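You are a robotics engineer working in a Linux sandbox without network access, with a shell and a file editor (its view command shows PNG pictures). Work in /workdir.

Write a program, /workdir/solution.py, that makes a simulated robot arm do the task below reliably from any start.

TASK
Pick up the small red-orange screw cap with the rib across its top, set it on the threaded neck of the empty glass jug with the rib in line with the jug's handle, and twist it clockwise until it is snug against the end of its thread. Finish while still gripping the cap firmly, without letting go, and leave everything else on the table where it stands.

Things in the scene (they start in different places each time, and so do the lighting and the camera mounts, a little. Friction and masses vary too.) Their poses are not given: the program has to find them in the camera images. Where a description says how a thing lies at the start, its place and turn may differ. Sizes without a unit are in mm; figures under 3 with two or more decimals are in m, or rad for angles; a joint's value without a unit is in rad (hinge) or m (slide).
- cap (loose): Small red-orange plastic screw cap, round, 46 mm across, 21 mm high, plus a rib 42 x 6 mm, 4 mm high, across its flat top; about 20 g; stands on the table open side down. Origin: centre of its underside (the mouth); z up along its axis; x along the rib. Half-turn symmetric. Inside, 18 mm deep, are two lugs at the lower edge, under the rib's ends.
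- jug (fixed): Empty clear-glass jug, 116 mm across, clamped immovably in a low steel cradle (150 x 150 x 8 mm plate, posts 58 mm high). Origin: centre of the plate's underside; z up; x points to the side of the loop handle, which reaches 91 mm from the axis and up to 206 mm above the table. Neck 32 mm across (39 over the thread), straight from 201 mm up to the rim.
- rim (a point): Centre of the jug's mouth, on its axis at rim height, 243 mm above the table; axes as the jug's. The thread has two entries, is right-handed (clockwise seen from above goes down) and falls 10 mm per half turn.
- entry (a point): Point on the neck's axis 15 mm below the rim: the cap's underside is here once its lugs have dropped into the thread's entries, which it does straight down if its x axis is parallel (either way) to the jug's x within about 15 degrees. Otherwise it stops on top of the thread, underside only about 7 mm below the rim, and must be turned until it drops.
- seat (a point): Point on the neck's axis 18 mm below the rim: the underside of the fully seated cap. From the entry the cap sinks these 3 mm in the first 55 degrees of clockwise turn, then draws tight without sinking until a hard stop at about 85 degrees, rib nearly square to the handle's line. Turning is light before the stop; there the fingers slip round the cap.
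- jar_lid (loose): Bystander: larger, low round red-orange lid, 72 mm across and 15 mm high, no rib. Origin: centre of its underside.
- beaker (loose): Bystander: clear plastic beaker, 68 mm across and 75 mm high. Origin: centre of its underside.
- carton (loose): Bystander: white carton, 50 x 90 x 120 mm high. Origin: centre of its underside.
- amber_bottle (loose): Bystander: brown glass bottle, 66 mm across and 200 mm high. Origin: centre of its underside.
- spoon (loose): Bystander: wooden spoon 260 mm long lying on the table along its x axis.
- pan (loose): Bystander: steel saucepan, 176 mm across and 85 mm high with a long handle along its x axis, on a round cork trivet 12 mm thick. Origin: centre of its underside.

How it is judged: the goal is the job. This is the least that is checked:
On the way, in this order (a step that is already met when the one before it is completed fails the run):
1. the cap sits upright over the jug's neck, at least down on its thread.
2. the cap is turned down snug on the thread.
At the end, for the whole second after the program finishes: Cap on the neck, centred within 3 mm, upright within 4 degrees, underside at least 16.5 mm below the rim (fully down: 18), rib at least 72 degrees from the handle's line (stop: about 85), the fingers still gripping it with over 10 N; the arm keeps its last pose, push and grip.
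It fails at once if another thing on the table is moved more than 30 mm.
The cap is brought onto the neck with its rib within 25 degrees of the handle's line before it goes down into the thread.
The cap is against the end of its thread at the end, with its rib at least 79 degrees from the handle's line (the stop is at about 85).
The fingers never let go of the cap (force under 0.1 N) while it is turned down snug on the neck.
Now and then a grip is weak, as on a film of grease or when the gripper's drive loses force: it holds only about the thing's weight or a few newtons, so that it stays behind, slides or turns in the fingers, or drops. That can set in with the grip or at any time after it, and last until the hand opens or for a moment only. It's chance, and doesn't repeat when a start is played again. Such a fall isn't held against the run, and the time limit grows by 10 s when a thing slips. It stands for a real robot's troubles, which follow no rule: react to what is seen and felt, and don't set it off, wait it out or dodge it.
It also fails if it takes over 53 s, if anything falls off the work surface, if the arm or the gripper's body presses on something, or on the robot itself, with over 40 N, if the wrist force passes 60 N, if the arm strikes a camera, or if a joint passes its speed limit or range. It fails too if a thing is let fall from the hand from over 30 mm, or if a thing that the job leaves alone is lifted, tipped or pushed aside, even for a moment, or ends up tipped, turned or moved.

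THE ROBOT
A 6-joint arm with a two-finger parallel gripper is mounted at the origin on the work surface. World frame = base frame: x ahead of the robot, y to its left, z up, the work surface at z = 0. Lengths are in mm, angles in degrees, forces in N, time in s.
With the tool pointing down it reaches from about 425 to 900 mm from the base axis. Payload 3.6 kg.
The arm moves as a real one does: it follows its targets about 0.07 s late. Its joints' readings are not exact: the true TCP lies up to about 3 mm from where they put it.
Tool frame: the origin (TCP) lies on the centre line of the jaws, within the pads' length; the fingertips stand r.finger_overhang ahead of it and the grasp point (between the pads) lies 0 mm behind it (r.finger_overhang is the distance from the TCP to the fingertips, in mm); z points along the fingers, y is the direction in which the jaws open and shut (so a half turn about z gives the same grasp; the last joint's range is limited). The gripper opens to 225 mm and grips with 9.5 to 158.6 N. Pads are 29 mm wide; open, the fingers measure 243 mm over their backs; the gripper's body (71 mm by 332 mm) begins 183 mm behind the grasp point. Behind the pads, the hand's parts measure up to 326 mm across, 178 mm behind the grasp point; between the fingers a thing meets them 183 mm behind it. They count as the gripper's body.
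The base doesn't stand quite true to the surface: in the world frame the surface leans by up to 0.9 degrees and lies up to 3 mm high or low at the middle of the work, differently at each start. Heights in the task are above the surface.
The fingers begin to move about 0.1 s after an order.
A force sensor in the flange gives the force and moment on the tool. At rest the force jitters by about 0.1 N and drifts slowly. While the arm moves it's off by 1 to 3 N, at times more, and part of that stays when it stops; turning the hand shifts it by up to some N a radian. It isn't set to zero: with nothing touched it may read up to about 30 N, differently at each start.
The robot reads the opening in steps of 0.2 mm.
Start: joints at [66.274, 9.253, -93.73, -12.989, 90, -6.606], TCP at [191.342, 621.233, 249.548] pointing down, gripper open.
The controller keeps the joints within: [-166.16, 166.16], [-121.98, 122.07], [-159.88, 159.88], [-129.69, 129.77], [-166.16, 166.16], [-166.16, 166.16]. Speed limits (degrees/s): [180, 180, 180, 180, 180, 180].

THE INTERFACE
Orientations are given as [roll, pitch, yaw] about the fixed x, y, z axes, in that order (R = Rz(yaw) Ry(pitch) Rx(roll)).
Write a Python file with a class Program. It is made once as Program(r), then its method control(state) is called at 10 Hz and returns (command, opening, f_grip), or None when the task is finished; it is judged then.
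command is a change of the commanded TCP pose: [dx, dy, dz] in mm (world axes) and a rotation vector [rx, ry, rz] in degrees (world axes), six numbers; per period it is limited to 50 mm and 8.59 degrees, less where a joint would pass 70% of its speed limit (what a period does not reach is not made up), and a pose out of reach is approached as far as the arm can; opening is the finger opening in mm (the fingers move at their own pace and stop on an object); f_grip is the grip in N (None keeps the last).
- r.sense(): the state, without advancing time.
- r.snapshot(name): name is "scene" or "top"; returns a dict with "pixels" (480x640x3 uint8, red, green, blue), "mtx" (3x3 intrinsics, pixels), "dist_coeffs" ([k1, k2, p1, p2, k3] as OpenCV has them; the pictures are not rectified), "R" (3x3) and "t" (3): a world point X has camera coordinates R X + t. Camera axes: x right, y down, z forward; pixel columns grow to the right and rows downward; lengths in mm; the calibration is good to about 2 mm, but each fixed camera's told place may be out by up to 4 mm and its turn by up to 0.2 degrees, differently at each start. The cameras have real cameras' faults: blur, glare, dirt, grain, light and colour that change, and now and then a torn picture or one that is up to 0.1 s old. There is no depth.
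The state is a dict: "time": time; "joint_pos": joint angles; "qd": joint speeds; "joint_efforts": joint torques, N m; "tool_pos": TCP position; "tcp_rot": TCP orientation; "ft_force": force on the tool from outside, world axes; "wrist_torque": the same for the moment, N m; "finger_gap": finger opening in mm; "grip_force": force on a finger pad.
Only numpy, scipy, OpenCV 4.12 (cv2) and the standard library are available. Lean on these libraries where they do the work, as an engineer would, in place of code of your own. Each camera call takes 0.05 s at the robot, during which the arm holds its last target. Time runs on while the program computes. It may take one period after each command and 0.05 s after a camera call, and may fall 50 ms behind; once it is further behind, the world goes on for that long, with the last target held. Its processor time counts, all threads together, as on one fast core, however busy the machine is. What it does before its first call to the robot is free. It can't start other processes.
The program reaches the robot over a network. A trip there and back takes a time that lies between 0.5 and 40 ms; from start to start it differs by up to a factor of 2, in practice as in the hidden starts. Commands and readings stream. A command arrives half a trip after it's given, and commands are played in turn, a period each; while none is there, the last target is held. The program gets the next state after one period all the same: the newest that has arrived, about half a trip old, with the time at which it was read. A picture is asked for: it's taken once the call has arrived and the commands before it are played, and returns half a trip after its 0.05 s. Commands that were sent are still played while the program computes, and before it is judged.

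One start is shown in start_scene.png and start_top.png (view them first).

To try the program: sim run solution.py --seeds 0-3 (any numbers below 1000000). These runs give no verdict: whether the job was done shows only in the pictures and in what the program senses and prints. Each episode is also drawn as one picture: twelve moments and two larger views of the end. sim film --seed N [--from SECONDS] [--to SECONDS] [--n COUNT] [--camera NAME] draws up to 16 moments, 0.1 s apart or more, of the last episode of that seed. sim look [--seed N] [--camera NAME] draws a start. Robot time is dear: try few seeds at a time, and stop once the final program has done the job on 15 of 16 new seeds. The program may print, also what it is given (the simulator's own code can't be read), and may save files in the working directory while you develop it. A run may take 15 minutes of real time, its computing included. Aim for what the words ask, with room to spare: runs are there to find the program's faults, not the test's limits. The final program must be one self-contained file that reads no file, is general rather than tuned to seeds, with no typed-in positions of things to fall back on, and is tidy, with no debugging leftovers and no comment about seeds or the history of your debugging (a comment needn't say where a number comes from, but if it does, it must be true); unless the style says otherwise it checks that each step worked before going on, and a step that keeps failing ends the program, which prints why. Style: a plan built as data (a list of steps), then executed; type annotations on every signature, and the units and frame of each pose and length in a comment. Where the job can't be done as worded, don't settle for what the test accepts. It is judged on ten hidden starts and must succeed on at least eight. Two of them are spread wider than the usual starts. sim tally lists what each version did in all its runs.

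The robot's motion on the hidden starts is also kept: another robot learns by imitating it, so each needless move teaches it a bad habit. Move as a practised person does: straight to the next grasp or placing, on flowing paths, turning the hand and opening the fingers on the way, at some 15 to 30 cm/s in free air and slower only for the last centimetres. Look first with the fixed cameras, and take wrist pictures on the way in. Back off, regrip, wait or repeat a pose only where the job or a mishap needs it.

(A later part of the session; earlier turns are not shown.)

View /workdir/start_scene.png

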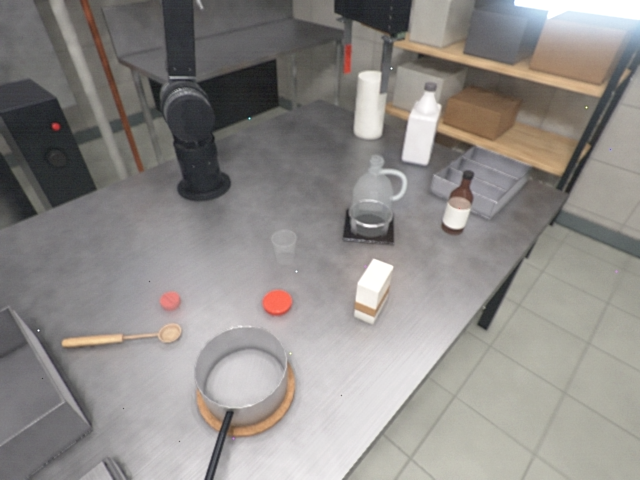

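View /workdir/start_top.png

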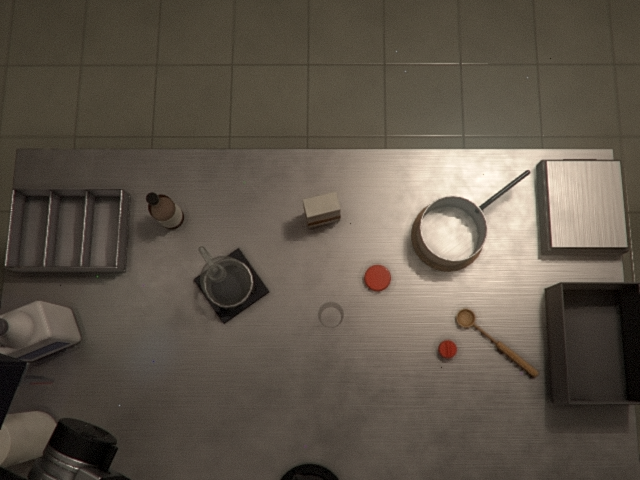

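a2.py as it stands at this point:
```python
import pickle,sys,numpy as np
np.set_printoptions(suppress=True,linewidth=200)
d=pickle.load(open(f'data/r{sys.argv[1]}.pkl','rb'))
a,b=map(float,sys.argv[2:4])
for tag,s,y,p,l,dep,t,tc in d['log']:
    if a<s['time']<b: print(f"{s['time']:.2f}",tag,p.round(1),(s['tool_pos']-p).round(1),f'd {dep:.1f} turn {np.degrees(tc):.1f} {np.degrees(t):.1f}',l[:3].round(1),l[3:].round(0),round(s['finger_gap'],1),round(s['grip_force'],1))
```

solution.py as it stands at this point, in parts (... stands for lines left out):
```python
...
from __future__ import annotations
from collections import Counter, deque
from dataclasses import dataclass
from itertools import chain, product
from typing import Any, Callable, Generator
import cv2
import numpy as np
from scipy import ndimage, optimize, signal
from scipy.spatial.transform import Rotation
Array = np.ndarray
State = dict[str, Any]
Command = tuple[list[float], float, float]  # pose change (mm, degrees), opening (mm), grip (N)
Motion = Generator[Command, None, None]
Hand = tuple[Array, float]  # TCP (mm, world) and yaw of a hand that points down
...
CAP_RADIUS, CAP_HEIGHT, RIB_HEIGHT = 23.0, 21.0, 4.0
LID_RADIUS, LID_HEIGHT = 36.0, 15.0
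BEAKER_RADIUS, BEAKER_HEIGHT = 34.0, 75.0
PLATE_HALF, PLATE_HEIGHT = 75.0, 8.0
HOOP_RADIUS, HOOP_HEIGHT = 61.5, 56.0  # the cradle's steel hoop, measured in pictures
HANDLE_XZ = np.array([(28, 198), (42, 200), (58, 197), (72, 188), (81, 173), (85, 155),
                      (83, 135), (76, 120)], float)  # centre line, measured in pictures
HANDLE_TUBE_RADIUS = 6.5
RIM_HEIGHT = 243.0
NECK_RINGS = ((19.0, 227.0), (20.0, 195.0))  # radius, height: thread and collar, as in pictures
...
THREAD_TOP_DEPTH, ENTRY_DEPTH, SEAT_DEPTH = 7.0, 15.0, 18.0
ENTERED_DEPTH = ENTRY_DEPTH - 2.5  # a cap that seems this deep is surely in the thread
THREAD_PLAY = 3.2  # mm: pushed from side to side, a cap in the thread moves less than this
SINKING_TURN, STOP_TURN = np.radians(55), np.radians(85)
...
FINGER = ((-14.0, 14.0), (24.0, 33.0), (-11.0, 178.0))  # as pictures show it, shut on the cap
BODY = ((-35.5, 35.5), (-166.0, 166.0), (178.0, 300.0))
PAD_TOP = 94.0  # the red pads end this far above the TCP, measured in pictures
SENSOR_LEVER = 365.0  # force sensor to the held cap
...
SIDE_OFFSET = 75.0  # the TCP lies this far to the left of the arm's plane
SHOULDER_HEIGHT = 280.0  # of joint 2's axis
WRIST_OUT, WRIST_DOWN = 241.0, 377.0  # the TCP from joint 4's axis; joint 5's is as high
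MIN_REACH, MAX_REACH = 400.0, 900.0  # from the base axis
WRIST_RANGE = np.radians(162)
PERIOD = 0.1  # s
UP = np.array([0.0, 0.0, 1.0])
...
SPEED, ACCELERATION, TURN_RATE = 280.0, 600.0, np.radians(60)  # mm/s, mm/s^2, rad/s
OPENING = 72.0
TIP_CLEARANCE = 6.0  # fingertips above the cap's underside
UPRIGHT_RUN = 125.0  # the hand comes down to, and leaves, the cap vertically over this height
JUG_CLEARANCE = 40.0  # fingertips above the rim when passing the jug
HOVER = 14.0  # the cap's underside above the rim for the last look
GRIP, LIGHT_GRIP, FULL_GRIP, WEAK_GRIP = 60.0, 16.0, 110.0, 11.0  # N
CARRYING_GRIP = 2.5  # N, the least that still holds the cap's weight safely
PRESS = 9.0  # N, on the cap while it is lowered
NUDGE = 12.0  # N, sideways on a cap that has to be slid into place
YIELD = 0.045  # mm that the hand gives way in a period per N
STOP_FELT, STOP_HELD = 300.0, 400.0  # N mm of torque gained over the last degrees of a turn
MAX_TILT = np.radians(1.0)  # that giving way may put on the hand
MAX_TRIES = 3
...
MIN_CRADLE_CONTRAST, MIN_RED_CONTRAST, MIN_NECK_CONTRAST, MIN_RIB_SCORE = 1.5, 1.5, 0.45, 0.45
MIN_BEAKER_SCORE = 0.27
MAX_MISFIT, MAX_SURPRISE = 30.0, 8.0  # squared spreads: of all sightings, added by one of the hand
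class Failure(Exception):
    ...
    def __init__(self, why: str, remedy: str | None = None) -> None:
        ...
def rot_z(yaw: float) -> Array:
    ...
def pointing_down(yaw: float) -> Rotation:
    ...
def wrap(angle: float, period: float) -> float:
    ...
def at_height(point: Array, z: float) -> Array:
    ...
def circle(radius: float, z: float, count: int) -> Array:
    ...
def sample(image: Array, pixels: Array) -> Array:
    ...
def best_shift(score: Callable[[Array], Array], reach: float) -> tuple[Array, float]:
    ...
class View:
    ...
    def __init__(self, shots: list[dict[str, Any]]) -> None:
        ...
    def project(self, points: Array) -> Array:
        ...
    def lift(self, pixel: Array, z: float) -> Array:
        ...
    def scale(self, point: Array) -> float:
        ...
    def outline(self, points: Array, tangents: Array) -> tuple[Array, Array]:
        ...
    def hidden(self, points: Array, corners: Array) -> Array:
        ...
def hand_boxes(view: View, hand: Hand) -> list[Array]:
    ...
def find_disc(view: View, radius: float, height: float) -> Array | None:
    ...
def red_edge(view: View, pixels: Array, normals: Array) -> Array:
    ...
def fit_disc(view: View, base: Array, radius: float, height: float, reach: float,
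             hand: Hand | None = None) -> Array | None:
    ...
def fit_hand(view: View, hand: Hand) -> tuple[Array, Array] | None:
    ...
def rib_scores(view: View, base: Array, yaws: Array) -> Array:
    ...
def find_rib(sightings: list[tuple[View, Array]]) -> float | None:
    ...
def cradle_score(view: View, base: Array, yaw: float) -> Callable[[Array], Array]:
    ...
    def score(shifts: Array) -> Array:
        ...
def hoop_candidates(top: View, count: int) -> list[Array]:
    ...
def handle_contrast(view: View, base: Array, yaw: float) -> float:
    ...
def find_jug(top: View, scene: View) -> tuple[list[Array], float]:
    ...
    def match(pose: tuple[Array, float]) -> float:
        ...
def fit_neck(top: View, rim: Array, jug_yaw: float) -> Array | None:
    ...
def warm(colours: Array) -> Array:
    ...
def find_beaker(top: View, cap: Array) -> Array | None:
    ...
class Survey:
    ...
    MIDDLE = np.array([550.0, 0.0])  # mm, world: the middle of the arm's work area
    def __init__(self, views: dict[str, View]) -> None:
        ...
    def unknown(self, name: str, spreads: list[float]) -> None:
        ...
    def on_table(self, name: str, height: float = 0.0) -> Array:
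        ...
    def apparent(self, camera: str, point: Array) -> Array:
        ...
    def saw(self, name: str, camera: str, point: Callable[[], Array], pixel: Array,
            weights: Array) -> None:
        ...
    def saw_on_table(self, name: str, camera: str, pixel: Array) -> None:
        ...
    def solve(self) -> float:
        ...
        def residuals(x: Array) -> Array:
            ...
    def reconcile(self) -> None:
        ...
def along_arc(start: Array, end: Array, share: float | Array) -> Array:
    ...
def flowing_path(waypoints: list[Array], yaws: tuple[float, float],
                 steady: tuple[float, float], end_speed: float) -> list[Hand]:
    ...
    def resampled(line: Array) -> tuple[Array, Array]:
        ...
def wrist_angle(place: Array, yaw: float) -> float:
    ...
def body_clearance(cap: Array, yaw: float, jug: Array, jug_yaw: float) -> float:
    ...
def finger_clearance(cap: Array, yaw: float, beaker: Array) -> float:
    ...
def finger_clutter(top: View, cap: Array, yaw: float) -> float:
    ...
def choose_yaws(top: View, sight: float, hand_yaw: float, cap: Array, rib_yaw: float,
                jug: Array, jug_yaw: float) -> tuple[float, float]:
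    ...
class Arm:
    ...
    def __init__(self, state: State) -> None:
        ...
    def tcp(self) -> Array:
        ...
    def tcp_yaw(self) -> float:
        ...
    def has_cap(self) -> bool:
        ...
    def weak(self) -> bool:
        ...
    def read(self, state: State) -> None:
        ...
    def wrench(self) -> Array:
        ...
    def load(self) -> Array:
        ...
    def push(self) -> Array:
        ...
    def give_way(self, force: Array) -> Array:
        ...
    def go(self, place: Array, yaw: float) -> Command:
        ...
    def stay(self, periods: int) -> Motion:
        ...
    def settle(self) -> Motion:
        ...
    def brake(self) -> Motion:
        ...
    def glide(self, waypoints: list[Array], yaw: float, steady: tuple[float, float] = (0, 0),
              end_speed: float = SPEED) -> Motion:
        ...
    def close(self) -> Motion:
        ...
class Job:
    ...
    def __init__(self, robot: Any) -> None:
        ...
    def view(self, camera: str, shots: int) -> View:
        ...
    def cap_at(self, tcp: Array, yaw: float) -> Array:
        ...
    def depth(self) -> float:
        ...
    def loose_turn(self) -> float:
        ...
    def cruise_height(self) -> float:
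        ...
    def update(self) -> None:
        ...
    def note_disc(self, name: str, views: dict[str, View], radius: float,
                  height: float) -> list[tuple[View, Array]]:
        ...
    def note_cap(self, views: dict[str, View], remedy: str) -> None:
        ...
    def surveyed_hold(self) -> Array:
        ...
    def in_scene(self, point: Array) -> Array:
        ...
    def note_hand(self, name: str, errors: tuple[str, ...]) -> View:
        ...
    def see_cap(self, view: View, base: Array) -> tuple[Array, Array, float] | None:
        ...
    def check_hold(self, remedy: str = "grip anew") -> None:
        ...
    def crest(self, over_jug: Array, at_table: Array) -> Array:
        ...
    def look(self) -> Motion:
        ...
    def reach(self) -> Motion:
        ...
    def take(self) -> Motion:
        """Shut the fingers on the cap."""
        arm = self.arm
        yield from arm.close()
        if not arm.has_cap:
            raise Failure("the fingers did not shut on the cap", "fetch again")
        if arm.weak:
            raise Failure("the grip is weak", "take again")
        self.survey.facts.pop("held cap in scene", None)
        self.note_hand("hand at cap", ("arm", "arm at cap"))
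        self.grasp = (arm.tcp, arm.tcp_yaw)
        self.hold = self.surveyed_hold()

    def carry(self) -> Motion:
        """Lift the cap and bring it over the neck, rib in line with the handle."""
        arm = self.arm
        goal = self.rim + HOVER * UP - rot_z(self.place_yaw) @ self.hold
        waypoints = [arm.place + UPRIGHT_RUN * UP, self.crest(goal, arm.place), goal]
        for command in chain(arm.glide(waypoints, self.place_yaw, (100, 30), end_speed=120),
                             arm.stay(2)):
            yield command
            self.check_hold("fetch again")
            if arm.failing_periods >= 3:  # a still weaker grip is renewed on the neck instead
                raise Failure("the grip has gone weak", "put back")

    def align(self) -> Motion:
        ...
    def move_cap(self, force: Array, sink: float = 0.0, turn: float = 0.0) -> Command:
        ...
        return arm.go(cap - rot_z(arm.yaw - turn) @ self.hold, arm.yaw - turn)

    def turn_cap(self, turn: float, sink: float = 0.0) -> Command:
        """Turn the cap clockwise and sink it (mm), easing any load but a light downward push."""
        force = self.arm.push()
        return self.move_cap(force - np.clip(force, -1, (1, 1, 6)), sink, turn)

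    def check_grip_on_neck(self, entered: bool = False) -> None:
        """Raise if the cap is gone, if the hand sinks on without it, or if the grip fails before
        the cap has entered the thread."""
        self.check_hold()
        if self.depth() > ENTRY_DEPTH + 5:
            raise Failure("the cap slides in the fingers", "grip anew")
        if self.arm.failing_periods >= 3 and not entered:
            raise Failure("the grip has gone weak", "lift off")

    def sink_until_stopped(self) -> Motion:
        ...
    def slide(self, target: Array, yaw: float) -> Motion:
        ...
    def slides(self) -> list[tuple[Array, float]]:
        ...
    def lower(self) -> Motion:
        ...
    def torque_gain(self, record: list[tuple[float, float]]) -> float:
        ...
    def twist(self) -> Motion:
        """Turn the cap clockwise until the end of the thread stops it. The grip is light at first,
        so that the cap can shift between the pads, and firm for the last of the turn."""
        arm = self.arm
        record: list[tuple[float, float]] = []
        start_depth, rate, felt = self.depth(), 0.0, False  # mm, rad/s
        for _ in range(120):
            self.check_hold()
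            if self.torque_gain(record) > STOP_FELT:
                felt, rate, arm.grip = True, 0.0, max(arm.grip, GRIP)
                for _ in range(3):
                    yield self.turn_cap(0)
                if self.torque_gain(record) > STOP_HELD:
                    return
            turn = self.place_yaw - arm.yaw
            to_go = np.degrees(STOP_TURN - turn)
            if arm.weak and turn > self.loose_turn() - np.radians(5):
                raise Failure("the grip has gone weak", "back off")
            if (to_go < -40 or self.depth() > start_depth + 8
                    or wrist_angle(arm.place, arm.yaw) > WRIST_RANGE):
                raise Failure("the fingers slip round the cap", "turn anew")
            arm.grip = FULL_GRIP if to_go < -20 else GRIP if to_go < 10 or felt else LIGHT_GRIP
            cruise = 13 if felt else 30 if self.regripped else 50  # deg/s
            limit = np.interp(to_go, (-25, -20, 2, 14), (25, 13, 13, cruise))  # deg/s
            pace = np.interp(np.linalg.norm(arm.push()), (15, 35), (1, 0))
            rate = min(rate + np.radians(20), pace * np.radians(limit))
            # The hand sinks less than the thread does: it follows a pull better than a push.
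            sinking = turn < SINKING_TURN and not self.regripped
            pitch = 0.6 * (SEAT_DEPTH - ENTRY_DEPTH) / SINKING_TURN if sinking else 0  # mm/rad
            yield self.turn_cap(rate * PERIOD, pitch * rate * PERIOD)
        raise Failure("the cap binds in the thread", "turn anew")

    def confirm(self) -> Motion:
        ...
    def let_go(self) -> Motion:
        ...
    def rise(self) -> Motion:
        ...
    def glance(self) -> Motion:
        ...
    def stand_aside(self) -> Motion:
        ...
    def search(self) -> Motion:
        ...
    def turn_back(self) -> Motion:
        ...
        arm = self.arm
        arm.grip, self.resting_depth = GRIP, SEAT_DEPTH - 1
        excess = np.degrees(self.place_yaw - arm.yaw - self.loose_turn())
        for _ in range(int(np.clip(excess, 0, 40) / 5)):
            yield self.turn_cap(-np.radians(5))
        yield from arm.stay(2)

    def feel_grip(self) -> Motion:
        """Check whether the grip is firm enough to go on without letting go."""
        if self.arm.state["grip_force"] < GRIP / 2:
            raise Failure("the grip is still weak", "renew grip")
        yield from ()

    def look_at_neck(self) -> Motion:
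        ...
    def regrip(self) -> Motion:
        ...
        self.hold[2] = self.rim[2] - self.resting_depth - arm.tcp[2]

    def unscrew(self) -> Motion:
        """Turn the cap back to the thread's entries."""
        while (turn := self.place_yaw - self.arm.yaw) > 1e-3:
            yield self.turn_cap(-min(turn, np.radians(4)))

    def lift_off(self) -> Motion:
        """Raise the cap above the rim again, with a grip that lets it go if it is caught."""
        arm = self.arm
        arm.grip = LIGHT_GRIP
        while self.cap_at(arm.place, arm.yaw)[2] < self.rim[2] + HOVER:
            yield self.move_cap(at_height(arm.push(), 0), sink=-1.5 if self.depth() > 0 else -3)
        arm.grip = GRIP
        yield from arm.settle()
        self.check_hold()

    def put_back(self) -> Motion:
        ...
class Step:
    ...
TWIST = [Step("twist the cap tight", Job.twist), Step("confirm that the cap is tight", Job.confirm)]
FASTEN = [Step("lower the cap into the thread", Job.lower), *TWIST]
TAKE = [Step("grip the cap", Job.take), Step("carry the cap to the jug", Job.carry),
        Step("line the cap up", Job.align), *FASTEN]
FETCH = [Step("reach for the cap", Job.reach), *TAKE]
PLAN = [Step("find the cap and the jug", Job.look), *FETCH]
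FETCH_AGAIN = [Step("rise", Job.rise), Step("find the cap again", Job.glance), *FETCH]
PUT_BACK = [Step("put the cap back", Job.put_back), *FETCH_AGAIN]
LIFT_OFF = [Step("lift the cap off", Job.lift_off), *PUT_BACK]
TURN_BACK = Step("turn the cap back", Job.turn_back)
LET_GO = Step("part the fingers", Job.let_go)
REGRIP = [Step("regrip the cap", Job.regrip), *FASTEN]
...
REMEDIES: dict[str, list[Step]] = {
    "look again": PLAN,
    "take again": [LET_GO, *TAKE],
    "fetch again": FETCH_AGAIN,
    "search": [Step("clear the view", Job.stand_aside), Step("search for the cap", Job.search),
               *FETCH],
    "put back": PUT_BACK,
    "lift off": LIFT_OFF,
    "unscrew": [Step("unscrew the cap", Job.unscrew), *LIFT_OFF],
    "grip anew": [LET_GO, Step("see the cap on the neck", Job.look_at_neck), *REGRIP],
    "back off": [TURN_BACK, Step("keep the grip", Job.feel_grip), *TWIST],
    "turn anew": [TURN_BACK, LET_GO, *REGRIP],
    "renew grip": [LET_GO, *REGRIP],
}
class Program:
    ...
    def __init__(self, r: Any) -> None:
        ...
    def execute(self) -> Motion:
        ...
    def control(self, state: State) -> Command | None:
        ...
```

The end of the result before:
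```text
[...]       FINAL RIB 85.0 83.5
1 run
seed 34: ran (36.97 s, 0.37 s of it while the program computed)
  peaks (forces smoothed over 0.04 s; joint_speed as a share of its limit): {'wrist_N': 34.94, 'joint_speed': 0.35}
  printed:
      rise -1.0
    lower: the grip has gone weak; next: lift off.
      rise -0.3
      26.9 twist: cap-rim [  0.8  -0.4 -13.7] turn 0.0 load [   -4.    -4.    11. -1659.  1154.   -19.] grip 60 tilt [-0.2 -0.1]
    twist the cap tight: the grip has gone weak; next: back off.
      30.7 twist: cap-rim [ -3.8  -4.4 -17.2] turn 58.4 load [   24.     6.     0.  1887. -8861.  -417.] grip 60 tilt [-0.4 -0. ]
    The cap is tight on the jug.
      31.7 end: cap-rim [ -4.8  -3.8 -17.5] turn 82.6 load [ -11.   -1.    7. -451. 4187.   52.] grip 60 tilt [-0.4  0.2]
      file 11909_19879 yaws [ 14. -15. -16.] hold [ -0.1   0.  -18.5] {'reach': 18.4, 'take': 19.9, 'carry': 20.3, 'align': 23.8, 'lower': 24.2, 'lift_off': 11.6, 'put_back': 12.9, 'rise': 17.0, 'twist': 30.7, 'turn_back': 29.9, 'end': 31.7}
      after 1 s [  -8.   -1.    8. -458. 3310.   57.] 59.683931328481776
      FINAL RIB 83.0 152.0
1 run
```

```bash
cd /workdir && python3 a2.py 11909_19879 26.8 32 | cut -c1-150;  python3 a2.py 8916_83076 14.6 16.3 | cut -c1-150
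```

```text
26.88 twist [383.4 289.6 245.7] [0.6 0.9 1.4] d 13.7 turn 2.0 0.0 [-4.1 -4.2 11.2] [-1659.  1154.   -19.] 44.9 60.0
26.98 twist [383.4 289.6 245.6] [0.2 0.8 0.9] d 14.3 turn 6.0 0.2 [-0.4 -0.3  0.5] [  -9. -190.   47.] 45.9 16.0
27.07 twist [383.4 289.6 245.4] [0.1 0.7 0.8] d 14.6 turn 11.0 2.3 [0.6 0.2 1.1] [ -61. -341.   40.] 45.9 16.0
27.18 twist [383.4 289.6 245.3] [-0.1  0.6  0.8] d 14.8 turn 16.0 6.1 [ 0.9 -0.2  1. ] [-312. -614.   15.] 45.9 16.0
27.27 twist [383.4 289.5 245.1] [-0.2  0.4  0.7] d 15.0 turn 21.0 11.0 [ 0.3 -2.3  0.2] [-646. -607.   -9.] 45.9 16.0
27.38 twist [383.5 289.4 245. ] [-0.2  0.2  0.7] d 15.2 turn 26.0 16.0 [ 0.8 -2.5  0.1] [-927. -619.  -34.] 45.9 16.0
27.48 twist [383.5 289.3 244.8] [-0.1  0.2  0.8] d 15.3 turn 31.0 21.0 [-0.7 -3.4  0.5] [-1471.  -210.   -46.] 45.9 16.0
27.57 twist [383.5 289.1 244.6] [-0.2  0.1  0.7] d 15.6 turn 36.0 26.0 [-1.9 -4.5  1.1] [-1942.   283.   -57.] 45.9 16.0
27.68 twist [383.5 288.9 244.3] [-0.3 -0.   0.4] d 16.1 turn 41.0 31.0 [-3.9 -5.9  0.4] [-2479.   896.   -85.] 45.9 16.0
27.77 twist [383.4 288.6 244. ] [-0.4 -0.1  0.1] d 16.7 turn 46.0 36.0 [-5.2 -6.2  1.3] [-2801.  1486.  -108.] 45.9 16.0
27.88 twist [383.2 288.3 243.6] [-0.5  0.1  0.1] d 17.2 turn 51.0 41.0 [-8.4 -7.5  2.2] [-3265.  2619.  -144.] 45.9 16.0
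27.98 twist [382.9 287.9 243.2] [-0.3  0.2  0.2] d 17.6 turn 55.2 46.0 [-13.1 -10.3   6.5] [-4213.  4453.  -177.] 45.9 16.1
28.07 twist [382.5 287.5 242.8] [-0.1  0.4  0.1] d 17.9 turn 58.1 50.9 [-17.2 -12.5   9. ] [-4978.  6158.  -234.] 45.9 16.1
28.18 twist [381.9 287.1 242.6] [0.2 0.7 0.1] d 18.2 turn 59.4 55.0 [-23.9 -14.1  12.7] [-5475.  8130.  -237.] 46.1 16.2
28.27 twist [381.2 286.9 242.3] [0.7 1.1 0.3] d 18.3 turn 60.5 57.9 [-27.2 -10.7  11.7] [-4251.  9404.  -313.] 46.1 16.2
28.38 twist [380.6 286.6 242.1] [1.2 1.5 0.4] d 18.4 turn 61.8 59.3 [-26.1 -10.7  12.6] [-4270.  9029.  -296.] 46.1 16.1
28.48 twist [380.2 286.4 242.1] [1.4 1.5 0.3] d 18.5 turn 63.7 60.5 [-21.4  -9.   15.2] [-3792.  7301.  -281.] 46.1 16.1
28.57 twist [379.9 286.3 242.3] [ 1.5  1.5 -0. ] d 18.6 turn 66.1 61.8 [-18.3  -7.2  17. ] [-3191.  6237.  -280.] 45.9 16.1
28.68 twist [379.6 286.3 242.6] [ 1.5  1.5 -0.5] d 18.7 turn 68.7 63.7 [-16.7  -6.1  17.3] [-2622.  5643.  -337.] 45.9 16.1
28.77 twist [379.4 286.3 242.9] [ 1.5  1.4 -0.9] d 18.9 turn 71.4 66.0 [-16.5  -4.5  17.8] [-2177.  5585.  -370.] 45.9 16.1
28.88 twist [379.2 286.3 243.2] [ 1.6  1.2 -1.4] d 19.1 turn 74.1 68.7 [-16.7  -3.9  17.6] [-1729.  5713.  -405.] 45.9 16.0
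28.98 twist [378.9 286.4 243.5] [ 1.6  1.  -1.9] d 19.2 turn 76.4 71.4 [-18.2  -2.2  17.3] [-1131.  5926.  -455.] 45.9 16.0
29.07 twist [378.6 286.5 244. ] [ 1.7  1.  -2.4] d 19.3 turn 77.9 74.0 [-17.8  -2.9  19.8] [-1465.  5958.  -452.] 45.9 16.0
29.18 twist [378.4 286.7 244.6] [ 1.7  1.  -3. ] d 19.3 turn 78.2 76.2 [-21.9  -4.   25. ] [-2207.  7552.  -484.] 45.2 60.0
29.27 twist [378.2 286.7 244.7] [ 1.8  0.8 -3.1] d 19.2 turn 80.4 77.6 [-11.8  -1.1  12.4] [-972. 4053. -534.] 45.2 60.0
29.38 twist [378.  286.7 244.6] [ 1.7  0.7 -2.9] d 19.2 turn 82.5 78.3 [-5.8 -0.6  2. ] [-662. 1791. -517.] 45.2 60.0
29.48 twist [377.8 286.7 244.5] [ 1.7  0.6 -2.8] d 19.2 turn 84.0 80.4 [-7.   0.1  4. ] [-489. 2141. -568.] 45.2 60.0
29.57 twist [377.7 286.7 244.4] [ 1.8  0.6 -2.7] d 19.2 turn 85.3 82.4 [-7.4 -0.1  5.6] [-514. 2433. -588.] 45.2 60.0
29.68 twist [377.5 286.7 244.4] [ 1.8  0.7 -2.7] d 19.2 turn 86.6 83.9 [-6.6  0.6  7.3] [-551. 2432. -568.] 45.2 60.0
29.77 twist [377.4 286.8 244.3] [ 1.7  0.6 -2.8] d 19.4 turn 87.9 85.2 [-4.5 -0.   1.9] [-314. 1352. -554.] 45.6 13.9
29.88 turn_back [377.4 286.7 244.3] [ 1.3  0.3 -2.8] d 19.4 turn 82.9 86.5 [-0.2  0.5  0.9] [-513.  -78. -639.] 46.6 1.9
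29.98 turn_back [377.4 286.7 244.3] [ 0.6 -0.  -2.3] d 18.9 turn 77.9 87.3 [ 0.  -0.2  0.8] [-593. -298. -739.] 46.6 1.8
30.07 turn_back [377.4 286.7 244.3] [ 0.5 -0.1 -1.8] d 18.4 turn 72.9 83.3 [0.7 0.2 1. ] [-625. -662. -621.] 46.4 1.8
30.18 turn_back [377.5 286.6 244.4] [ 0.4 -0.  -1.7] d 18.2 turn 67.9 78.3 [3.1 0.5 0.7] [ -636. -1421.  -551.] 46.1 1.8
30.27 turn_back [378.2 286.5 244.8] [-0.1 -0.1 -2. ] d 18.1 turn 62.9 73.4 [19.6  0.5  0.6] [ -275. -7363.  -592.] 44.7 60.0
30.38 turn_back [379.1 286.5 245.3] [-0.7 -0.3 -2.4] d 18.0 turn 57.9 68.4 [31.1  5.7  0.5] [  1686. -11388.   -570.] 44.7 60.0
30.48 turn_back [379.1 286.5 245.3] [-0.3 -0.2 -2.2] d 17.7 turn 57.9 63.4 [27.1  5.3  1.4] [  1621. -10269.   -516.] 44.7 60.0
30.57 turn_back [379.1 286.5 245.3] [ 0.1 -0.1 -1.8] d 17.3 turn 57.9 59.1 [25.1  5.7 -0.5] [ 1782. -9331.  -383.] 44.7 60.0
30.68 twist [379.9 286.5 245.9] [-0.7 -0.1 -2.1] d 17.2 turn 59.9 58.4 [23.6  6.2  0.3] [ 1887. -8861.  -417.] 44.7 60.0
30.77 twist [380.3 286.5 246.1] [-1.1 -0.1 -2.4] d 17.2 turn 63.9 58.4 [10.3  1.1  1.5] [   80. -3952.  -358.] 45.4 16.0
30.88 twist [380.5 286.4 246.2] [-1.4 -0.  -2.6] d 17.3 turn 68.9 60.1 [6.5 0.6 1.5] [ -278. -2489.  -331.] 45.4 16.0
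30.98 twist [380.5 286.4 246.2] [-1.4 -0.  -2.6] d 17.3 turn 73.9 64.0 [ 1.3 -0.3  2.5] [-433. -674. -394.] 45.4 15.9
31.07 twist [380.5 286.4 246.2] [-1.5  0.  -2.6] d 17.3 turn 78.0 68.8 [ 0.3 -0.2  3.2] [-341. -258. -433.] 45.4 15.9
31.18 twist [380.5 286.4 246.2] [-1.5  0.  -2.6] d 17.3 turn 80.8 73.7 [-1.9 -0.5  2.3] [-455.  487. -448.] 45.4 15.8
31.27 twist [380.2 286.4 246.1] [-1.3  0.  -2.6] d 17.4 turn 82.8 77.7 [-8.2 -0.7 -0.8] [-582. 2912. -407.] 44.7 59.7
31.38 twist [379.7 286.4 245.7] [-1.   0.4 -2.3] d 17.5 turn 82.8 80.6 [-17.8  -2.5   0.1] [-1181.  6479.   -77.] 44.7 59.6
31.48 twist [379.  286.4 245.3] [-0.7  0.8 -1.9] d 17.5 turn 82.8 82.3 [-18.3  -3.5   3.7] [-1505.  6943.   166.] 44.7 59.6
31.57 twist [378.6 286.4 245. ] [-0.3  0.7 -1.6] d 17.5 turn 82.8 82.6 [-14.3  -2.1   4.6] [-970. 5371.   71.] 44.7 59.6
31.68 end [378.6 286.4 245. ] [-0.3  0.7 -1.6] d 17.5 turn 82.8 82.6 [-10.6  -0.6   6.6] [-451. 4187.   52.] 44.7 59.7
14.65 twist [539.7 278.  246.1] [ 0.  -1.6  0.6] d 13.3 turn 2.0 -0.0 [-1.6  0.1 12.2] [112. 541. -47.] 44.7 60.0
14.75 twist [539.7 278.1 246.1] [-0.3 -1.4  0.2] d 13.7 turn 6.0 0.1 [4.3 7.8 0.6] [ 2621. -1722.    59.] 45.4 15.9
14.85 twist [539.7 278.2 246.1] [-0.4 -1.4  0. ] d 13.9 turn 11.0 1.9 [4.4 6.  0.1] [ 2353. -1675.    61.] 45.4 15.9
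14.95 twist [539.6 278.  245.9] [-0.6 -1.5 -0.3] d 14.4 turn 16.0 5.7 [0.5 0.6 0.5] [ 77. -47.  38.] 45.4 5.8
15.05 twist [539.4 277.9 245.8] [-0.9 -1.5 -0.8] d 15.0 turn 21.0 10.5 [ 0.8 -0.5  0.3] [ 106. -211.   29.] 45.4 4.7
15.15 twist [539.3 277.8 245.6] [-1.1 -1.5 -0.9] d 15.3 turn 26.0 15.5 [1.7 1.6 0.8] [ 458. -375.   70.] 45.6 4.6
15.25 twist [539.2 277.7 245.5] [-1.  -1.4 -1. ] d 15.6 turn 31.0 20.4 [1.1 2.2 0.5] [ 426. -271.   86.] 45.6 4.6
15.35 twist [539.  277.6 245.3] [-1.  -1.4 -1.1] d 15.9 turn 36.0 25.4 [1.6 2.2 0.6] [ 509. -335.   86.] 45.6 4.6
15.45 twist [538.9 277.6 245.2] [-0.9 -1.4 -1.2] d 16.1 turn 41.0 30.4 [2.8 1.8 0.2] [ 635. -637.  108.] 45.6 4.6
15.55 twist [538.7 277.6 245. ] [-0.8 -1.4 -1.3] d 16.3 turn 46.0 35.4 [2.9 2.6 0.1] [ 704. -803.  112.] 45.6 4.6
15.65 twist [538.6 277.5 244.9] [-0.8 -1.4 -1.4] d 16.5 turn 51.0 40.4 [3.3 2.5 0.3] [ 631. -824.   97.] 45.6 4.6
15.75 turn_back [538.6 277.5 244.9] [-0.9 -1.4 -1.7] d 16.8 turn 51.0 45.4 [4.2 2.7 0.3] [  520. -1010.   144.] 45.6 4.6
15.85 turn_back [538.6 277.5 244.9] [-0.9 -1.5 -1.8] d 17.0 turn 51.0 50.0 [4.5 2.2 0.5] [  478. -1127.   101.] 45.6 4.6
15.95 let_go [538.6 277.5 244.9] [-0.8 -1.4 -1.9] d 17.0 turn 51.0 50.8 [3.2 1.5 0.7] [ 187. -506.  144.] 45.6 4.6
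16.05 let_go [538.6 277.5 244.9] [-0.7 -1.2 -1.8] d 17.0 turn 51.0 50.9 [1.7 0.9 0.2] [ -10. -129.  124.] 45.6 4.6
16.15 let_go [538.6 277.5 244.9] [-0.8 -0.4 -1.8] d 16.9 turn 51.0 50.9 [ 0.6  1.1 -0.7] [ 55. 210. 130.] 49.2 0.0
16.25 regrip [538.7 277.7 244.5] [-0.7 -0.1 -1.2] d 16.7 turn 48.5 50.9 [1.3 1.  0.2] [  7. 232. 130.] 58.3 0.0
```

```bash
cd /workdir && cat > e1.py <<'EOF'
exec(open('ed.py').read())
rep('''    def check_grip_on_neck(''','''    def pace(self) -> float:
        """The share (0..1) of its speed at which the cap may be turned under the present load."""
        return float(np.interp(np.linalg.norm(self.arm.push()), (15, 35), (1, 0)))

    def unwind(self, turn: float) -> Motion:
        """Turn the cap anticlockwise, lightly gripped, until the hand's turn is down to `turn`."""
        arm = self.arm
        arm.grip = LIGHT_GRIP
        for _ in range(40):
            excess = self.place_yaw - arm.yaw - turn
            if excess < 1e-3:
                break
            yield self.turn_cap(-min(excess, self.pace() * np.radians(5)))

    def check_grip_on_neck(''')
rep('''            pace = np.interp(np.linalg.norm(arm.push()), (15, 35), (1, 0))
            rate = min(rate + np.radians(20), pace * np''','''            rate = min(rate + np.radians(20), self.pace() * np''')
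rep('''        arm = self.arm
        arm.grip, self.resting_depth = GRIP''','''    def feel_grip''','''        turn = self.place_yaw - self.arm.yaw
        yield from self.unwind(max(self.loose_turn(), turn - np.radians(40)))
        yield from self.arm.stay(2)
        self.resting_depth = SEAT_DEPTH - 1

''')
rep('''if self.arm.state["grip_force"] < GRIP / 2:
            raise Failure("the grip is still''','''if self.arm.weak:
            raise Failure("the grip is still''')
rep('''        while (turn := self.place_yaw''','''    def lift_off''','''        yield from self.unwind(0)

''')
EOF
python3 e1.py; python3 -m pyflakes solution.py 2>&1 | head; sed -n '585,700p;790,1200p' solution.py
```

```text
        self.state = state
        self.place = np.array(state["tool_pos"], float)  # commanded TCP, mm, world
        self.orientation = Rotation.from_euler("xyz", state["tcp_rot"], degrees=True)
        self.yaw = float(np.radians(state["tcp_rot"][2]))
        self.stride = np.zeros(3)  # the last commanded shift, mm, world
        self.tilt = np.zeros(3)  # commanded lean from pointing down, rotation vector, world
        self.opening, self.grip = OPENING, GRIP
        self.zero = self.wrench()
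        self.failing_periods = 0  # for which the grip has been weak, though able to carry the cap

    @property
    def tcp(self) -> Array:
        """The TCP as read (mm, world)."""
        return np.array(self.state["tool_pos"], float)

    @property
    def tcp_yaw(self) -> float:
        """The hand's yaw as read."""
        return self.yaw + wrap(np.radians(self.state["tcp_rot"][2]) - self.yaw, 2 * np.pi)

    @property
    def has_cap(self) -> bool:
        """Whether the fingers stand the cap's width apart."""
        return abs(self.state["finger_gap"] - 2 * CAP_RADIUS) < 5

    @property
    def weak(self) -> bool:
        """Whether the fingers press too lightly to work with."""
        return self.state["grip_force"] < WEAK_GRIP

    def read(self, state: State) -> None:
        """Take in a new period's readings."""
        self.state = state
        failing = self.weak and state["grip_force"] > CARRYING_GRIP
        self.failing_periods = self.failing_periods + 1 if failing else 0

    def wrench(self) -> Array:
        """The force (N) and moment (N mm) as read, world axes."""
        return np.append(self.state["ft_force"], 1000 * np.array(self.state["wrist_torque"]))

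    def load(self) -> Array:
        """Force (N) and moment (N mm) on the tool since it was last zeroed, world axes."""
        return self.wrench() - self.zero

    def push(self) -> Array:
        """The force on the held cap (N, world). Its level part is taken from the moment, which
        drifts less than the force does."""
        load = self.load()
        return np.array([-load[4] / SENSOR_LEVER, load[3] / SENSOR_LEVER, load[2]])

    def give_way(self, force: Array) -> Array:
        """Let joints 2, 4 and 5 each turn a little with a force (N, world) on the cap. Leans the
        hand accordingly and returns the TCP's shift (mm, world). A straight shift would not do:
        joint 2 sticks, and the other joints' share of the move would then add to the force."""
        out, side, _ = rot_z(np.radians(self.state["joint_pos"][0])).T
        shift = np.zeros(3)
        for axis, lever in ((side, self.place - SHOULDER_HEIGHT * UP),
                            (side, WRIST_OUT * out - WRIST_DOWN * UP), (out, -WRIST_DOWN * UP)):
            way = np.cross(axis, lever)
            turn = YIELD * np.clip(force @ way / np.linalg.norm(way), -20, 20) / np.linalg.norm(way)
            shift += turn * way
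            self.tilt = self.tilt + turn * axis
        self.tilt = np.clip(self.tilt, -MAX_TILT, MAX_TILT)
        return shift

    def go(self, place: Array, yaw: float) -> Command:
        """The command for one period's move to `place` (mm, world) and `yaw`."""
        orientation = Rotation.from_rotvec(self.tilt) * pointing_down(yaw)
        self.stride, turn = place - self.place, orientation * self.orientation.inv()
        self.place, self.yaw, self.orientation = np.array(place), yaw, orientation
        return [*self.stride, *turn.as_rotvec(degrees=True)], self.opening, self.grip

    def stay(self, periods: int) -> Motion:
        """Hold the pose."""
        for _ in range(periods):
            yield self.go(self.place, self.yaw)

    def settle(self) -> Motion:
        """Hold the pose until the arm has caught up with it."""
        for _ in range(15):
            yield from self.stay(1)
            if np.linalg.norm(self.tcp - self.place) < 1.5 and abs(self.tcp_yaw - self.yaw) < 0.02:
                break

    def brake(self) -> Motion:
        """Come to rest along the present direction."""
        while (length := np.linalg.norm(self.stride)) > 10:  # mm a period
            yield self.go(self.place + self.stride * (1 - 10 / length), self.yaw)

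    def glide(self, waypoints: list[Array], yaw: float, steady: tuple[float, float] = (0, 0),
              end_speed: float = SPEED) -> Motion:
        """Follow a flowing path through waypoints (mm, world), turning to `yaw` on the way."""
        self.tilt = np.zeros(3)
        for pose in flowing_path([self.place, *waypoints], (self.yaw, yaw), steady, end_speed):
            yield self.go(*pose)

    def close(self) -> Motion:
        """Shut the fingers and wait until they have stopped."""
        self.opening, self.grip = 0.0, GRIP
        for period in range(12):
            gap = self.state["finger_gap"]
            yield from self.stay(1)
            if period >= 3 and self.state["finger_gap"] < 2 * CAP_RADIUS + 3:
                if self.state["grip_force"] > 0.8 * GRIP or gap == self.state["finger_gap"]:
                    break


class Job:
    """What is known of the cap and the jug, and the steps that the plan is made of."""

    def __init__(self, robot: Any) -> None:
        self.robot = robot
        self.arm = Arm(robot.sense())
        self.grip_height = robot.finger_overhang + TIP_CLEARANCE  # mm, TCP over cap's underside
        self.survey: Survey
        self.cap_name = "cap"  # the survey's name for the cap where it last stood

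    def see_cap(self, view: View, base: Array) -> tuple[Array, Array, float] | None:
        """Look between the fingers for the cap, near `base` (mm, world). Returns its pixel, the
        picture's scale upward (px per mm) and how much higher (mm) than `base` it appears."""
        base, hand = self.in_scene(base), (self.in_scene(self.arm.tcp), self.arm.tcp_yaw)
        pixel = fit_disc(view, base, CAP_RADIUS, CAP_HEIGHT, 6, hand)
        if pixel is None:
            return None
        upward = view.project(base + UP) - view.project(base)
        return pixel, upward, float((pixel - view.project(base)) @ upward / (upward @ upward))

    def check_hold(self, remedy: str = "grip anew") -> None:
        """Raise if the cap has left the fingers."""
        if not self.arm.has_cap:
            raise Failure("the cap has slipped out of the fingers", remedy)

    def crest(self, over_jug: Array, at_table: Array) -> Array:
        """The top of the arch (mm, world) between a TCP place over the jug and one at the table."""
        way = np.linalg.norm((over_jug - at_table)[:2])
        return at_height(along_arc(over_jug, at_table, min(120 / way, 0.9)), over_jug[2] + 25)

    # The steps.

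    def look(self) -> Motion:
        """Find the jug, the cap and, to tie the two cameras together, the lid."""
        views = {camera: self.view(camera, 3) for camera in ("top", "scene")}
        survey = self.survey = Survey(views)
        pixels, self.jug_yaw = find_jug(views["top"], views["scene"])
        for camera, pixel in zip(views, pixels):
            survey.saw_on_table("jug", camera, pixel)
        top = views["top"]
        neck = fit_neck(top, top.lift(pixels[0], 0) + RIM_HEIGHT * UP, self.jug_yaw)
        if neck is not None:
            survey.saw("rim", "top", lambda: survey.on_table("jug", RIM_HEIGHT), neck,
                       np.eye(2) / 0.4)
        self.note_disc("lid", views, LID_RADIUS, LID_HEIGHT)
        self.note_cap(views, "look again")
        yield from ()

    def reach(self) -> Motion:
        """Swing over the jug and come down round the cap."""
        arm, cruise = self.arm, self.cruise_height()
        goal = self.survey.on_table(self.cap_name) + self.grip_height * UP
        way = np.linalg.norm((goal - arm.place)[:2])
        waypoints = [goal]
        if way > 10 or abs(self.pick_yaw - arm.yaw) > 0.1:
            waypoints.insert(0, goal + UPRIGHT_RUN * UP)
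        direct = along_arc(arm.place, goal, np.linspace(0, 1, 30))
        passing = np.linalg.norm((direct - self.rim)[:, :2], axis=1).min()
        if way > 60 and (passing < 150 or way > 500):
            slope = np.clip(np.linalg.norm((goal - self.rim)[:2]) - 130, 0, min(300, 0.7 * way))
            waypoints[:0] = [at_height(along_arc(arm.place, goal, 0.15), cruise),
                             at_height(along_arc(goal, arm.place, slope / way), cruise)]
        arm.opening = OPENING
        for command in arm.glide(waypoints, self.pick_yaw, (0, UPRIGHT_RUN), end_speed=70):
            if arm.tcp[2] > goal[2] + 2 * CAP_HEIGHT:
                arm.zero = arm.wrench()
            elif arm.load()[2] > 15:
                raise Failure("the fingers met something on the way down", "fetch again")
            yield command
        yield from arm.stay(1)

    def take(self) -> Motion:
        """Shut the fingers on the cap."""
        arm = self.arm
        yield from arm.close()
        if not arm.has_cap:
            raise Failure("the fingers did not shut on the cap", "fetch again")
        if arm.weak:
            raise Failure("the grip is weak", "take again")
        self.survey.facts.pop("held cap in scene", None)
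        self.note_hand("hand at cap", ("arm", "arm at cap"))
        self.grasp = (arm.tcp, arm.tcp_yaw)
        self.hold = self.surveyed_hold()

    def carry(self) -> Motion:
        """Lift the cap and bring it over the neck, rib in line with the handle."""
        arm = self.arm
        goal = self.rim + HOVER * UP - rot_z(self.place_yaw) @ self.hold
        waypoints = [arm.place + UPRIGHT_RUN * UP, self.crest(goal, arm.place), goal]
        for command in chain(arm.glide(waypoints, self.place_yaw, (100, 30), end_speed=120),
                             arm.stay(2)):
            yield command
            self.check_hold("fetch again")
            if arm.failing_periods >= 3:  # a still weaker grip is renewed on the neck instead
                raise Failure("the grip has gone weak", "put back")

    def align(self) -> Motion:
        """See where the hand is and how the cap sits in it; bring the cap just above the rim."""
        arm = self.arm
        view = self.note_hand("hand at jug", ("arm",))
        arm.zero = arm.wrench()
        self.hold = self.surveyed_hold()
        tcp, axes, survey = arm.tcp, rot_z(arm.tcp_yaw), self.survey
        seen = self.see_cap(view, tcp + axes @ self.hold)
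        if seen is not None and seen[2] < -5.5:
            self.hold[2] += seen[2]  # it has slid down between the pads
        elif seen is not None and seen[2] < 9:
            pixel, upward, _ = seen
            survey.saw("held cap", "scene",
                       lambda: tcp + survey.values["arm"] + axes @ self.surveyed_hold(),
                       pixel, upward[None] / np.linalg.norm(upward) / 0.55)
            self.update()
            self.hold = self.surveyed_hold()
        self.check_hold()
        yield from arm.glide([self.rim + 6 * UP - rot_z(arm.yaw) @ self.hold], arm.yaw,
                             end_speed=40)

    def move_cap(self, force: Array, sink: float = 0.0, turn: float = 0.0) -> Command:
        """Give way to a force (N, world), sink (mm) and turn clockwise about the cap's axis."""
        arm = self.arm
        cap = self.cap_at(arm.place, arm.yaw) + arm.give_way(force) - sink * UP
        return arm.go(cap - rot_z(arm.yaw - turn) @ self.hold, arm.yaw - turn)

    def turn_cap(self, turn: float, sink: float = 0.0) -> Command:
        """Turn the cap clockwise and sink it (mm), easing any load but a light downward push."""
        force = self.arm.push()
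        return self.move_cap(force - np.clip(force, -1, (1, 1, 6)), sink, turn)

    def pace(self) -> float:
        """The share (0..1) of its speed at which the cap may be turned under the present load."""
        return float(np.interp(np.linalg.norm(self.arm.push()), (15, 35), (1, 0)))

    def unwind(self, turn: float) -> Motion:
        """Turn the cap anticlockwise, lightly gripped, until the hand's turn is down to `turn`."""
        arm = self.arm
        arm.grip = LIGHT_GRIP
        for _ in range(40):
            excess = self.place_yaw - arm.yaw - turn
            if excess < 1e-3:
                break
            yield self.turn_cap(-min(excess, self.pace() * np.radians(5)))

    def check_grip_on_neck(self, entered: bool = False) -> None:
        """Raise if the cap is gone, if the hand sinks on without it, or if the grip fails before
        the cap has entered the thread."""
        self.check_hold()
        if self.depth() > ENTRY_DEPTH + 5:
            raise Failure("the cap slides in the fingers", "grip anew")
        if self.arm.failing_periods >= 3 and not entered:
            raise Failure("the grip has gone weak", "lift off")

    def sink_until_stopped(self) -> Motion:
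        """Lower the cap, letting the neck guide it, until it rests on something."""
        depths: deque[float] = deque(maxlen=3)  # mm, over the last periods of pressing
        entered = False
        for _ in range(70):
            force, depth = self.arm.push(), self.depth()
            entered = entered or (depth > ENTERED_DEPTH and not self.arm.weak)
            self.check_grip_on_neck(entered)
            if entered and self.arm.weak and depth > ENTRY_DEPTH:
                return  # such a grip can't press, but it can make the light part of the turn
            if force[2] < 0.55 * PRESS:
                depths.clear()
            else:
                depths.append(depth)
                if len(depths) >= 2 and depth > ENTRY_DEPTH - 1:
                    return
                if len(depths) == 3 and depth - depths[0] < 0.25:
                    return
            sink = (1.2 if depth < ENTRY_DEPTH - 6 else 0.7) * max(1 - force[2] / PRESS, 0) ** 2
            yield self.move_cap(force - np.clip(force, (-1, -1, -np.inf), (1, 1, PRESS + 3)),
                                np.clip(sink, 0.15 * (force[2] < PRESS), 1.2))

    def slide(self, target: Array, yaw: float) -> Motion:
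        """Push the resting cap toward a TCP place (mm, world) and yaw, until it gets there, meets
        the neck's side or drops."""
        arm, start_depth = self.arm, self.depth()
        way = at_height(target - arm.tcp, 0)
        way /= np.linalg.norm(way) + 1e-9
        for period in range(25):
            self.check_grip_on_neck()
            force = arm.push()
            walled = period > 3 and force @ way < -0.75 * NUDGE
            if walled or (target - arm.tcp) @ way < 0 or self.depth() > start_depth + 1.5:
                return
            turn = np.clip(arm.yaw - yaw, -np.radians(3), np.radians(3))
            yield self.move_cap(force + NUDGE * way - 0.8 * PRESS * UP, turn=turn)

    def slides(self) -> list[tuple[Array, float]]:
        """Where to push a cap that has stopped short: TCP places (mm, world) with yaws."""
        load = self.arm.load()
        toward_neck = np.array([-load[4] - SENSOR_LEVER * load[0],  # the side that bears the load
                                load[3] - SENSOR_LEVER * load[1], 0])
        if self.depth() < THREAD_TOP_DEPTH / 2:  # on the rim: all round
            way = toward_neck / (np.linalg.norm(toward_neck) + 1e-9)
            moves = [(rot_z(turn) @ way, 0.0) for turn in np.radians([0, 90, 180, 270])]
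        else:  # on the thread: the lugs centre it along the rib, so sweep across the rib
            way = rot_z(self.jug_yaw)[:, 1]
            pushed = self.arm.push() @ way
            way = way * np.copysign(1, pushed if abs(pushed) > 2.5 else toward_neck @ way)
            moves = [(way * side, turn) for side, turn in
                     zip((1, -1, 1, -1), np.radians([0, 0, 10, -10]))]
        return [(self.arm.tcp + 4.5 * way, self.place_yaw - turn) for way, turn in moves]

    def lower(self) -> Motion:
        """Lower the cap by feel until its lugs rest in the thread's entries."""
        if self.depth() > ENTERED_DEPTH:
            return  # it dropped in before it was gripped anew
        for _ in range(3):
            yield from self.sink_until_stopped()
            resting, ends = self.depth(), []  # mm; TCP places where the slides ended
            if resting > ENTERED_DEPTH:
                return
            for target, yaw in self.slides():
                yield from self.slide(target, yaw)
                if self.depth() > resting + 1.5:
                    break
                ends.append(self.arm.tcp[:2])
                tight = len(ends) == 2 and np.linalg.norm(ends[1] - ends[0]) < THREAD_PLAY
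                if tight and resting > THREAD_TOP_DEPTH - 1:  # it is in, deeper than it seemed
                    self.hold[2] += self.depth() - ENTRY_DEPTH
                    return
            else:
                break
        if self.depth() < ENTERED_DEPTH - 3:
            raise Failure("the cap does not go down the neck", "lift off")

    def torque_gain(self, record: list[tuple[float, float]]) -> float:
        """Add the hand's yaw and torque (N mm) to a record; return the torque gained over the last
        7 degrees. The reading itself drifts too much as the hand turns."""
        yaw, torque = self.arm.tcp_yaw, float(self.arm.load()[5])
        record.append((yaw, torque))
        earlier = [then for at, then in record if abs(at - yaw) > np.radians(7)]
        return torque - (earlier[-1] if earlier else record[0][1])

    def twist(self) -> Motion:
        """Turn the cap clockwise until the end of the thread stops it. The grip is light at first,
        so that the cap can shift between the pads, and firm for the last of the turn."""
        arm = self.arm
        record: list[tuple[float, float]] = []
        start_depth, rate, felt = self.depth(), 0.0, False  # mm, rad/s
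        for _ in range(120):
            self.check_hold()
            if self.torque_gain(record) > STOP_FELT:
                felt, rate, arm.grip = True, 0.0, max(arm.grip, GRIP)
                for _ in range(3):
                    yield self.turn_cap(0)
                if self.torque_gain(record) > STOP_HELD:
                    return
            turn = self.place_yaw - arm.yaw
            to_go = np.degrees(STOP_TURN - turn)
            if arm.weak and turn > self.loose_turn() - np.radians(5):
                raise Failure("the grip has gone weak", "back off")
            if (to_go < -40 or self.depth() > start_depth + 8
                    or wrist_angle(arm.place, arm.yaw) > WRIST_RANGE):
                raise Failure("the fingers slip round the cap", "turn anew")
            arm.grip = FULL_GRIP if to_go < -20 else GRIP if to_go < 10 or felt else LIGHT_GRIP
            cruise = 13 if felt else 30 if self.regripped else 50  # deg/s
            limit = np.interp(to_go, (-25, -20, 2, 14), (25, 13, 13, cruise))  # deg/s
            rate = min(rate + np.radians(20), self.pace() * np.radians(limit))
            # The hand sinks less than the thread does: it follows a pull better than a push.
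            sinking = turn < SINKING_TURN and not self.regripped
            pitch = 0.6 * (SEAT_DEPTH - ENTRY_DEPTH) / SINKING_TURN if sinking else 0  # mm/rad
            yield self.turn_cap(rate * PERIOD, pitch * rate * PERIOD)
        raise Failure("the cap binds in the thread", "turn anew")

    def confirm(self) -> Motion:
        """Check that it is the thread's end that stopped the cap, and that the grip is firm."""
        arm = self.arm
        self.check_hold()
        short = self.place_yaw - arm.tcp_yaw < STOP_TURN - np.radians(22) and not self.regripped
        if short or self.depth() < SEAT_DEPTH - 6:
            raise Failure("the cap jams before the end of the thread",
                          None if self.regripped else "unscrew")
        if arm.state["grip_force"] < GRIP / 2:
            raise Failure("the grip has gone weak", "back off")
        yield from ()

    # The steps that follow a mishap.

    def let_go(self) -> Motion:
        """Part the fingers just clear of the cap."""
        arm = self.arm
        arm.opening = 2 * CAP_RADIUS + 14
        for period in range(15):
            yield from arm.stay(1)
            if period >= 2 and arm.state["finger_gap"] > arm.opening - 4:
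                break

    def rise(self) -> Motion:
        """Stop, open the hand and lift it clear of the things round it."""
        arm = self.arm
        arm.opening = OPENING
        yield from arm.brake()
        by_jug = np.linalg.norm((arm.place - self.rim)[:2]) < 80
        clear = self.cruise_height() if by_jug else UPRIGHT_RUN + self.grip_height
        if arm.place[2] < clear - 5:
            yield from arm.glide([at_height(arm.place, clear)], arm.yaw)
        yield from arm.stay(4)

    def glance(self) -> Motion:
        """Find the cap again with the scene camera, which sees under the hand."""
        self.note_cap({"scene": self.view("scene", 3)}, "search")
        yield from ()

    def stand_aside(self) -> Motion:
        """Swing the arm past the jug, out of the top camera's view of the table."""
        arm, cruise = self.arm, self.cruise_height()
        aside = at_height(rot_z(np.radians(30)) @ self.rim, cruise)
        if np.linalg.norm(aside - arm.place) > 10:
            yaw = arm.yaw + wrist_angle(aside, 0) - wrist_angle(arm.place, 0)
            yield from arm.glide([at_height(arm.place, cruise + 20), aside], yaw)
            yield from arm.stay(2)

    def search(self) -> Motion:
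        """Find the cap again with both cameras."""
        self.note_cap({camera: self.view(camera, 3) for camera in ("top", "scene")}, "search")
        yield from ()

    def turn_back(self) -> Motion:
        """Ease the cap back to where it is not yet snug, so that it may be let go. A cap that is
        let go in the thread runs down it by itself."""
        turn = self.place_yaw - self.arm.yaw
        yield from self.unwind(max(self.loose_turn(), turn - np.radians(40)))
        yield from self.arm.stay(2)
        self.resting_depth = SEAT_DEPTH - 1

    def feel_grip(self) -> Motion:
        """Check whether the grip is firm enough to go on without letting go."""
        if self.arm.weak:
            raise Failure("the grip is still weak", "renew grip")
        yield from ()

    def look_at_neck(self) -> Motion:
        """See whether a cap that was let go rests on the rim or over the neck. Whether it is on
        the thread or in it is left to be felt."""
        seen = self.see_cap(self.view("scene", 3), self.rim - THREAD_TOP_DEPTH * UP)
        if seen is None:
            raise Failure("the cap is not on the neck", "fetch again")
        self.resting_depth = 0.0 if seen[2] > 0.7 * THREAD_TOP_DEPTH else THREAD_TOP_DEPTH
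        yield from ()

    def regrip(self) -> Motion:
        """Take a fresh grip on the cap on the neck, low enough for any depth and with the whole
        twist ahead. The fingers shut lightly while the hand gives way: the cap can't move."""
        arm = self.arm
        highest = self.rim[2] - SEAT_DEPTH + self.grip_height
        height = np.clip(arm.tcp[2], highest - 5, highest)
        goal = self.cap_at(arm.tcp, arm.tcp_yaw) - rot_z(self.place_yaw) @ self.hold
        yield from arm.glide([at_height(goal, height)], self.place_yaw, end_speed=40)
        yield from arm.settle()
        arm.zero, arm.opening, arm.grip = arm.wrench(), 0.0, LIGHT_GRIP
        for period in range(20):
            yield self.turn_cap(0)
            if period >= 4 and arm.has_cap and np.linalg.norm(arm.push()[:2]) < 6:
                break
        self.check_hold("fetch again")
        arm.grip, self.regripped = GRIP, True
        self.hold[2] = self.rim[2] - self.resting_depth - arm.tcp[2]

    def unscrew(self) -> Motion:
        """Turn the cap back to the thread's entries."""
        yield from self.unwind(0)

    def lift_off(self) -> Motion:
        """Raise the cap above the rim again, with a grip that lets it go if it is caught."""
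        arm = self.arm
        arm.grip = LIGHT_GRIP
        while self.cap_at(arm.place, arm.yaw)[2] < self.rim[2] + HOVER:
            yield self.move_cap(at_height(arm.push(), 0), sink=-1.5 if self.depth() > 0 else -3)
        arm.grip = GRIP
        yield from arm.settle()
        self.check_hold()

    def put_back(self) -> Motion:
        """Stand the cap on the table again where it was picked up."""
        arm = self.arm
        goal = self.grasp[0] + (1 + self.surveyed_hold()[2] - self.hold[2]) * UP
        yield from arm.brake()
        waypoints = [goal]
        if np.linalg.norm((goal - arm.place)[:2]) > 15:
            waypoints.insert(0, goal + UPRIGHT_RUN * UP)
        if np.linalg.norm((self.rim - arm.place)[:2]) < 100:
            waypoints.insert(0, self.crest(arm.place, goal))
        for command in arm.glide(waypoints, self.pick_yaw, (30, UPRIGHT_RUN), end_speed=40):
            if arm.place[2] < goal[2] + 10:
                arm.grip = LIGHT_GRIP
            yield command
            self.check_hold("fetch again")
        yield from arm.stay(2)
        yield from self.let_go()


@dataclass(frozen=True)
class Step:
    """One step of the plan; its action raises Failure if it didn't work."""
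    name: str
    action: Callable[[Job], Motion]


TWIST = [Step("twist the cap tight", Job.twist), Step("confirm that the cap is tight", Job.confirm)]
FASTEN = [Step("lower the cap into the thread", Job.lower), *TWIST]
TAKE = [Step("grip the cap", Job.take), Step("carry the cap to the jug", Job.carry),
        Step("line the cap up", Job.align), *FASTEN]
FETCH = [Step("reach for the cap", Job.reach), *TAKE]
PLAN = [Step("find the cap and the jug", Job.look), *FETCH]

FETCH_AGAIN = [Step("rise", Job.rise), Step("find the cap again", Job.glance), *FETCH]
PUT_BACK = [Step("put the cap back", Job.put_back), *FETCH_AGAIN]
LIFT_OFF = [Step("lift the cap off", Job.lift_off), *PUT_BACK]
TURN_BACK = Step("turn the cap back", Job.turn_back)
LET_GO = Step("part the fingers", Job.let_go)
REGRIP = [Step("regrip the cap", Job.regrip), *FASTEN]

# What takes the place of the rest of the plan after a failure.
REMEDIES: dict[str, list[Step]] = {
    "look again": PLAN,
    "take again": [LET_GO, *TAKE],
    "fetch again": FETCH_AGAIN,
    "search": [Step("clear the view", Job.stand_aside), Step("search for the cap", Job.search),
```

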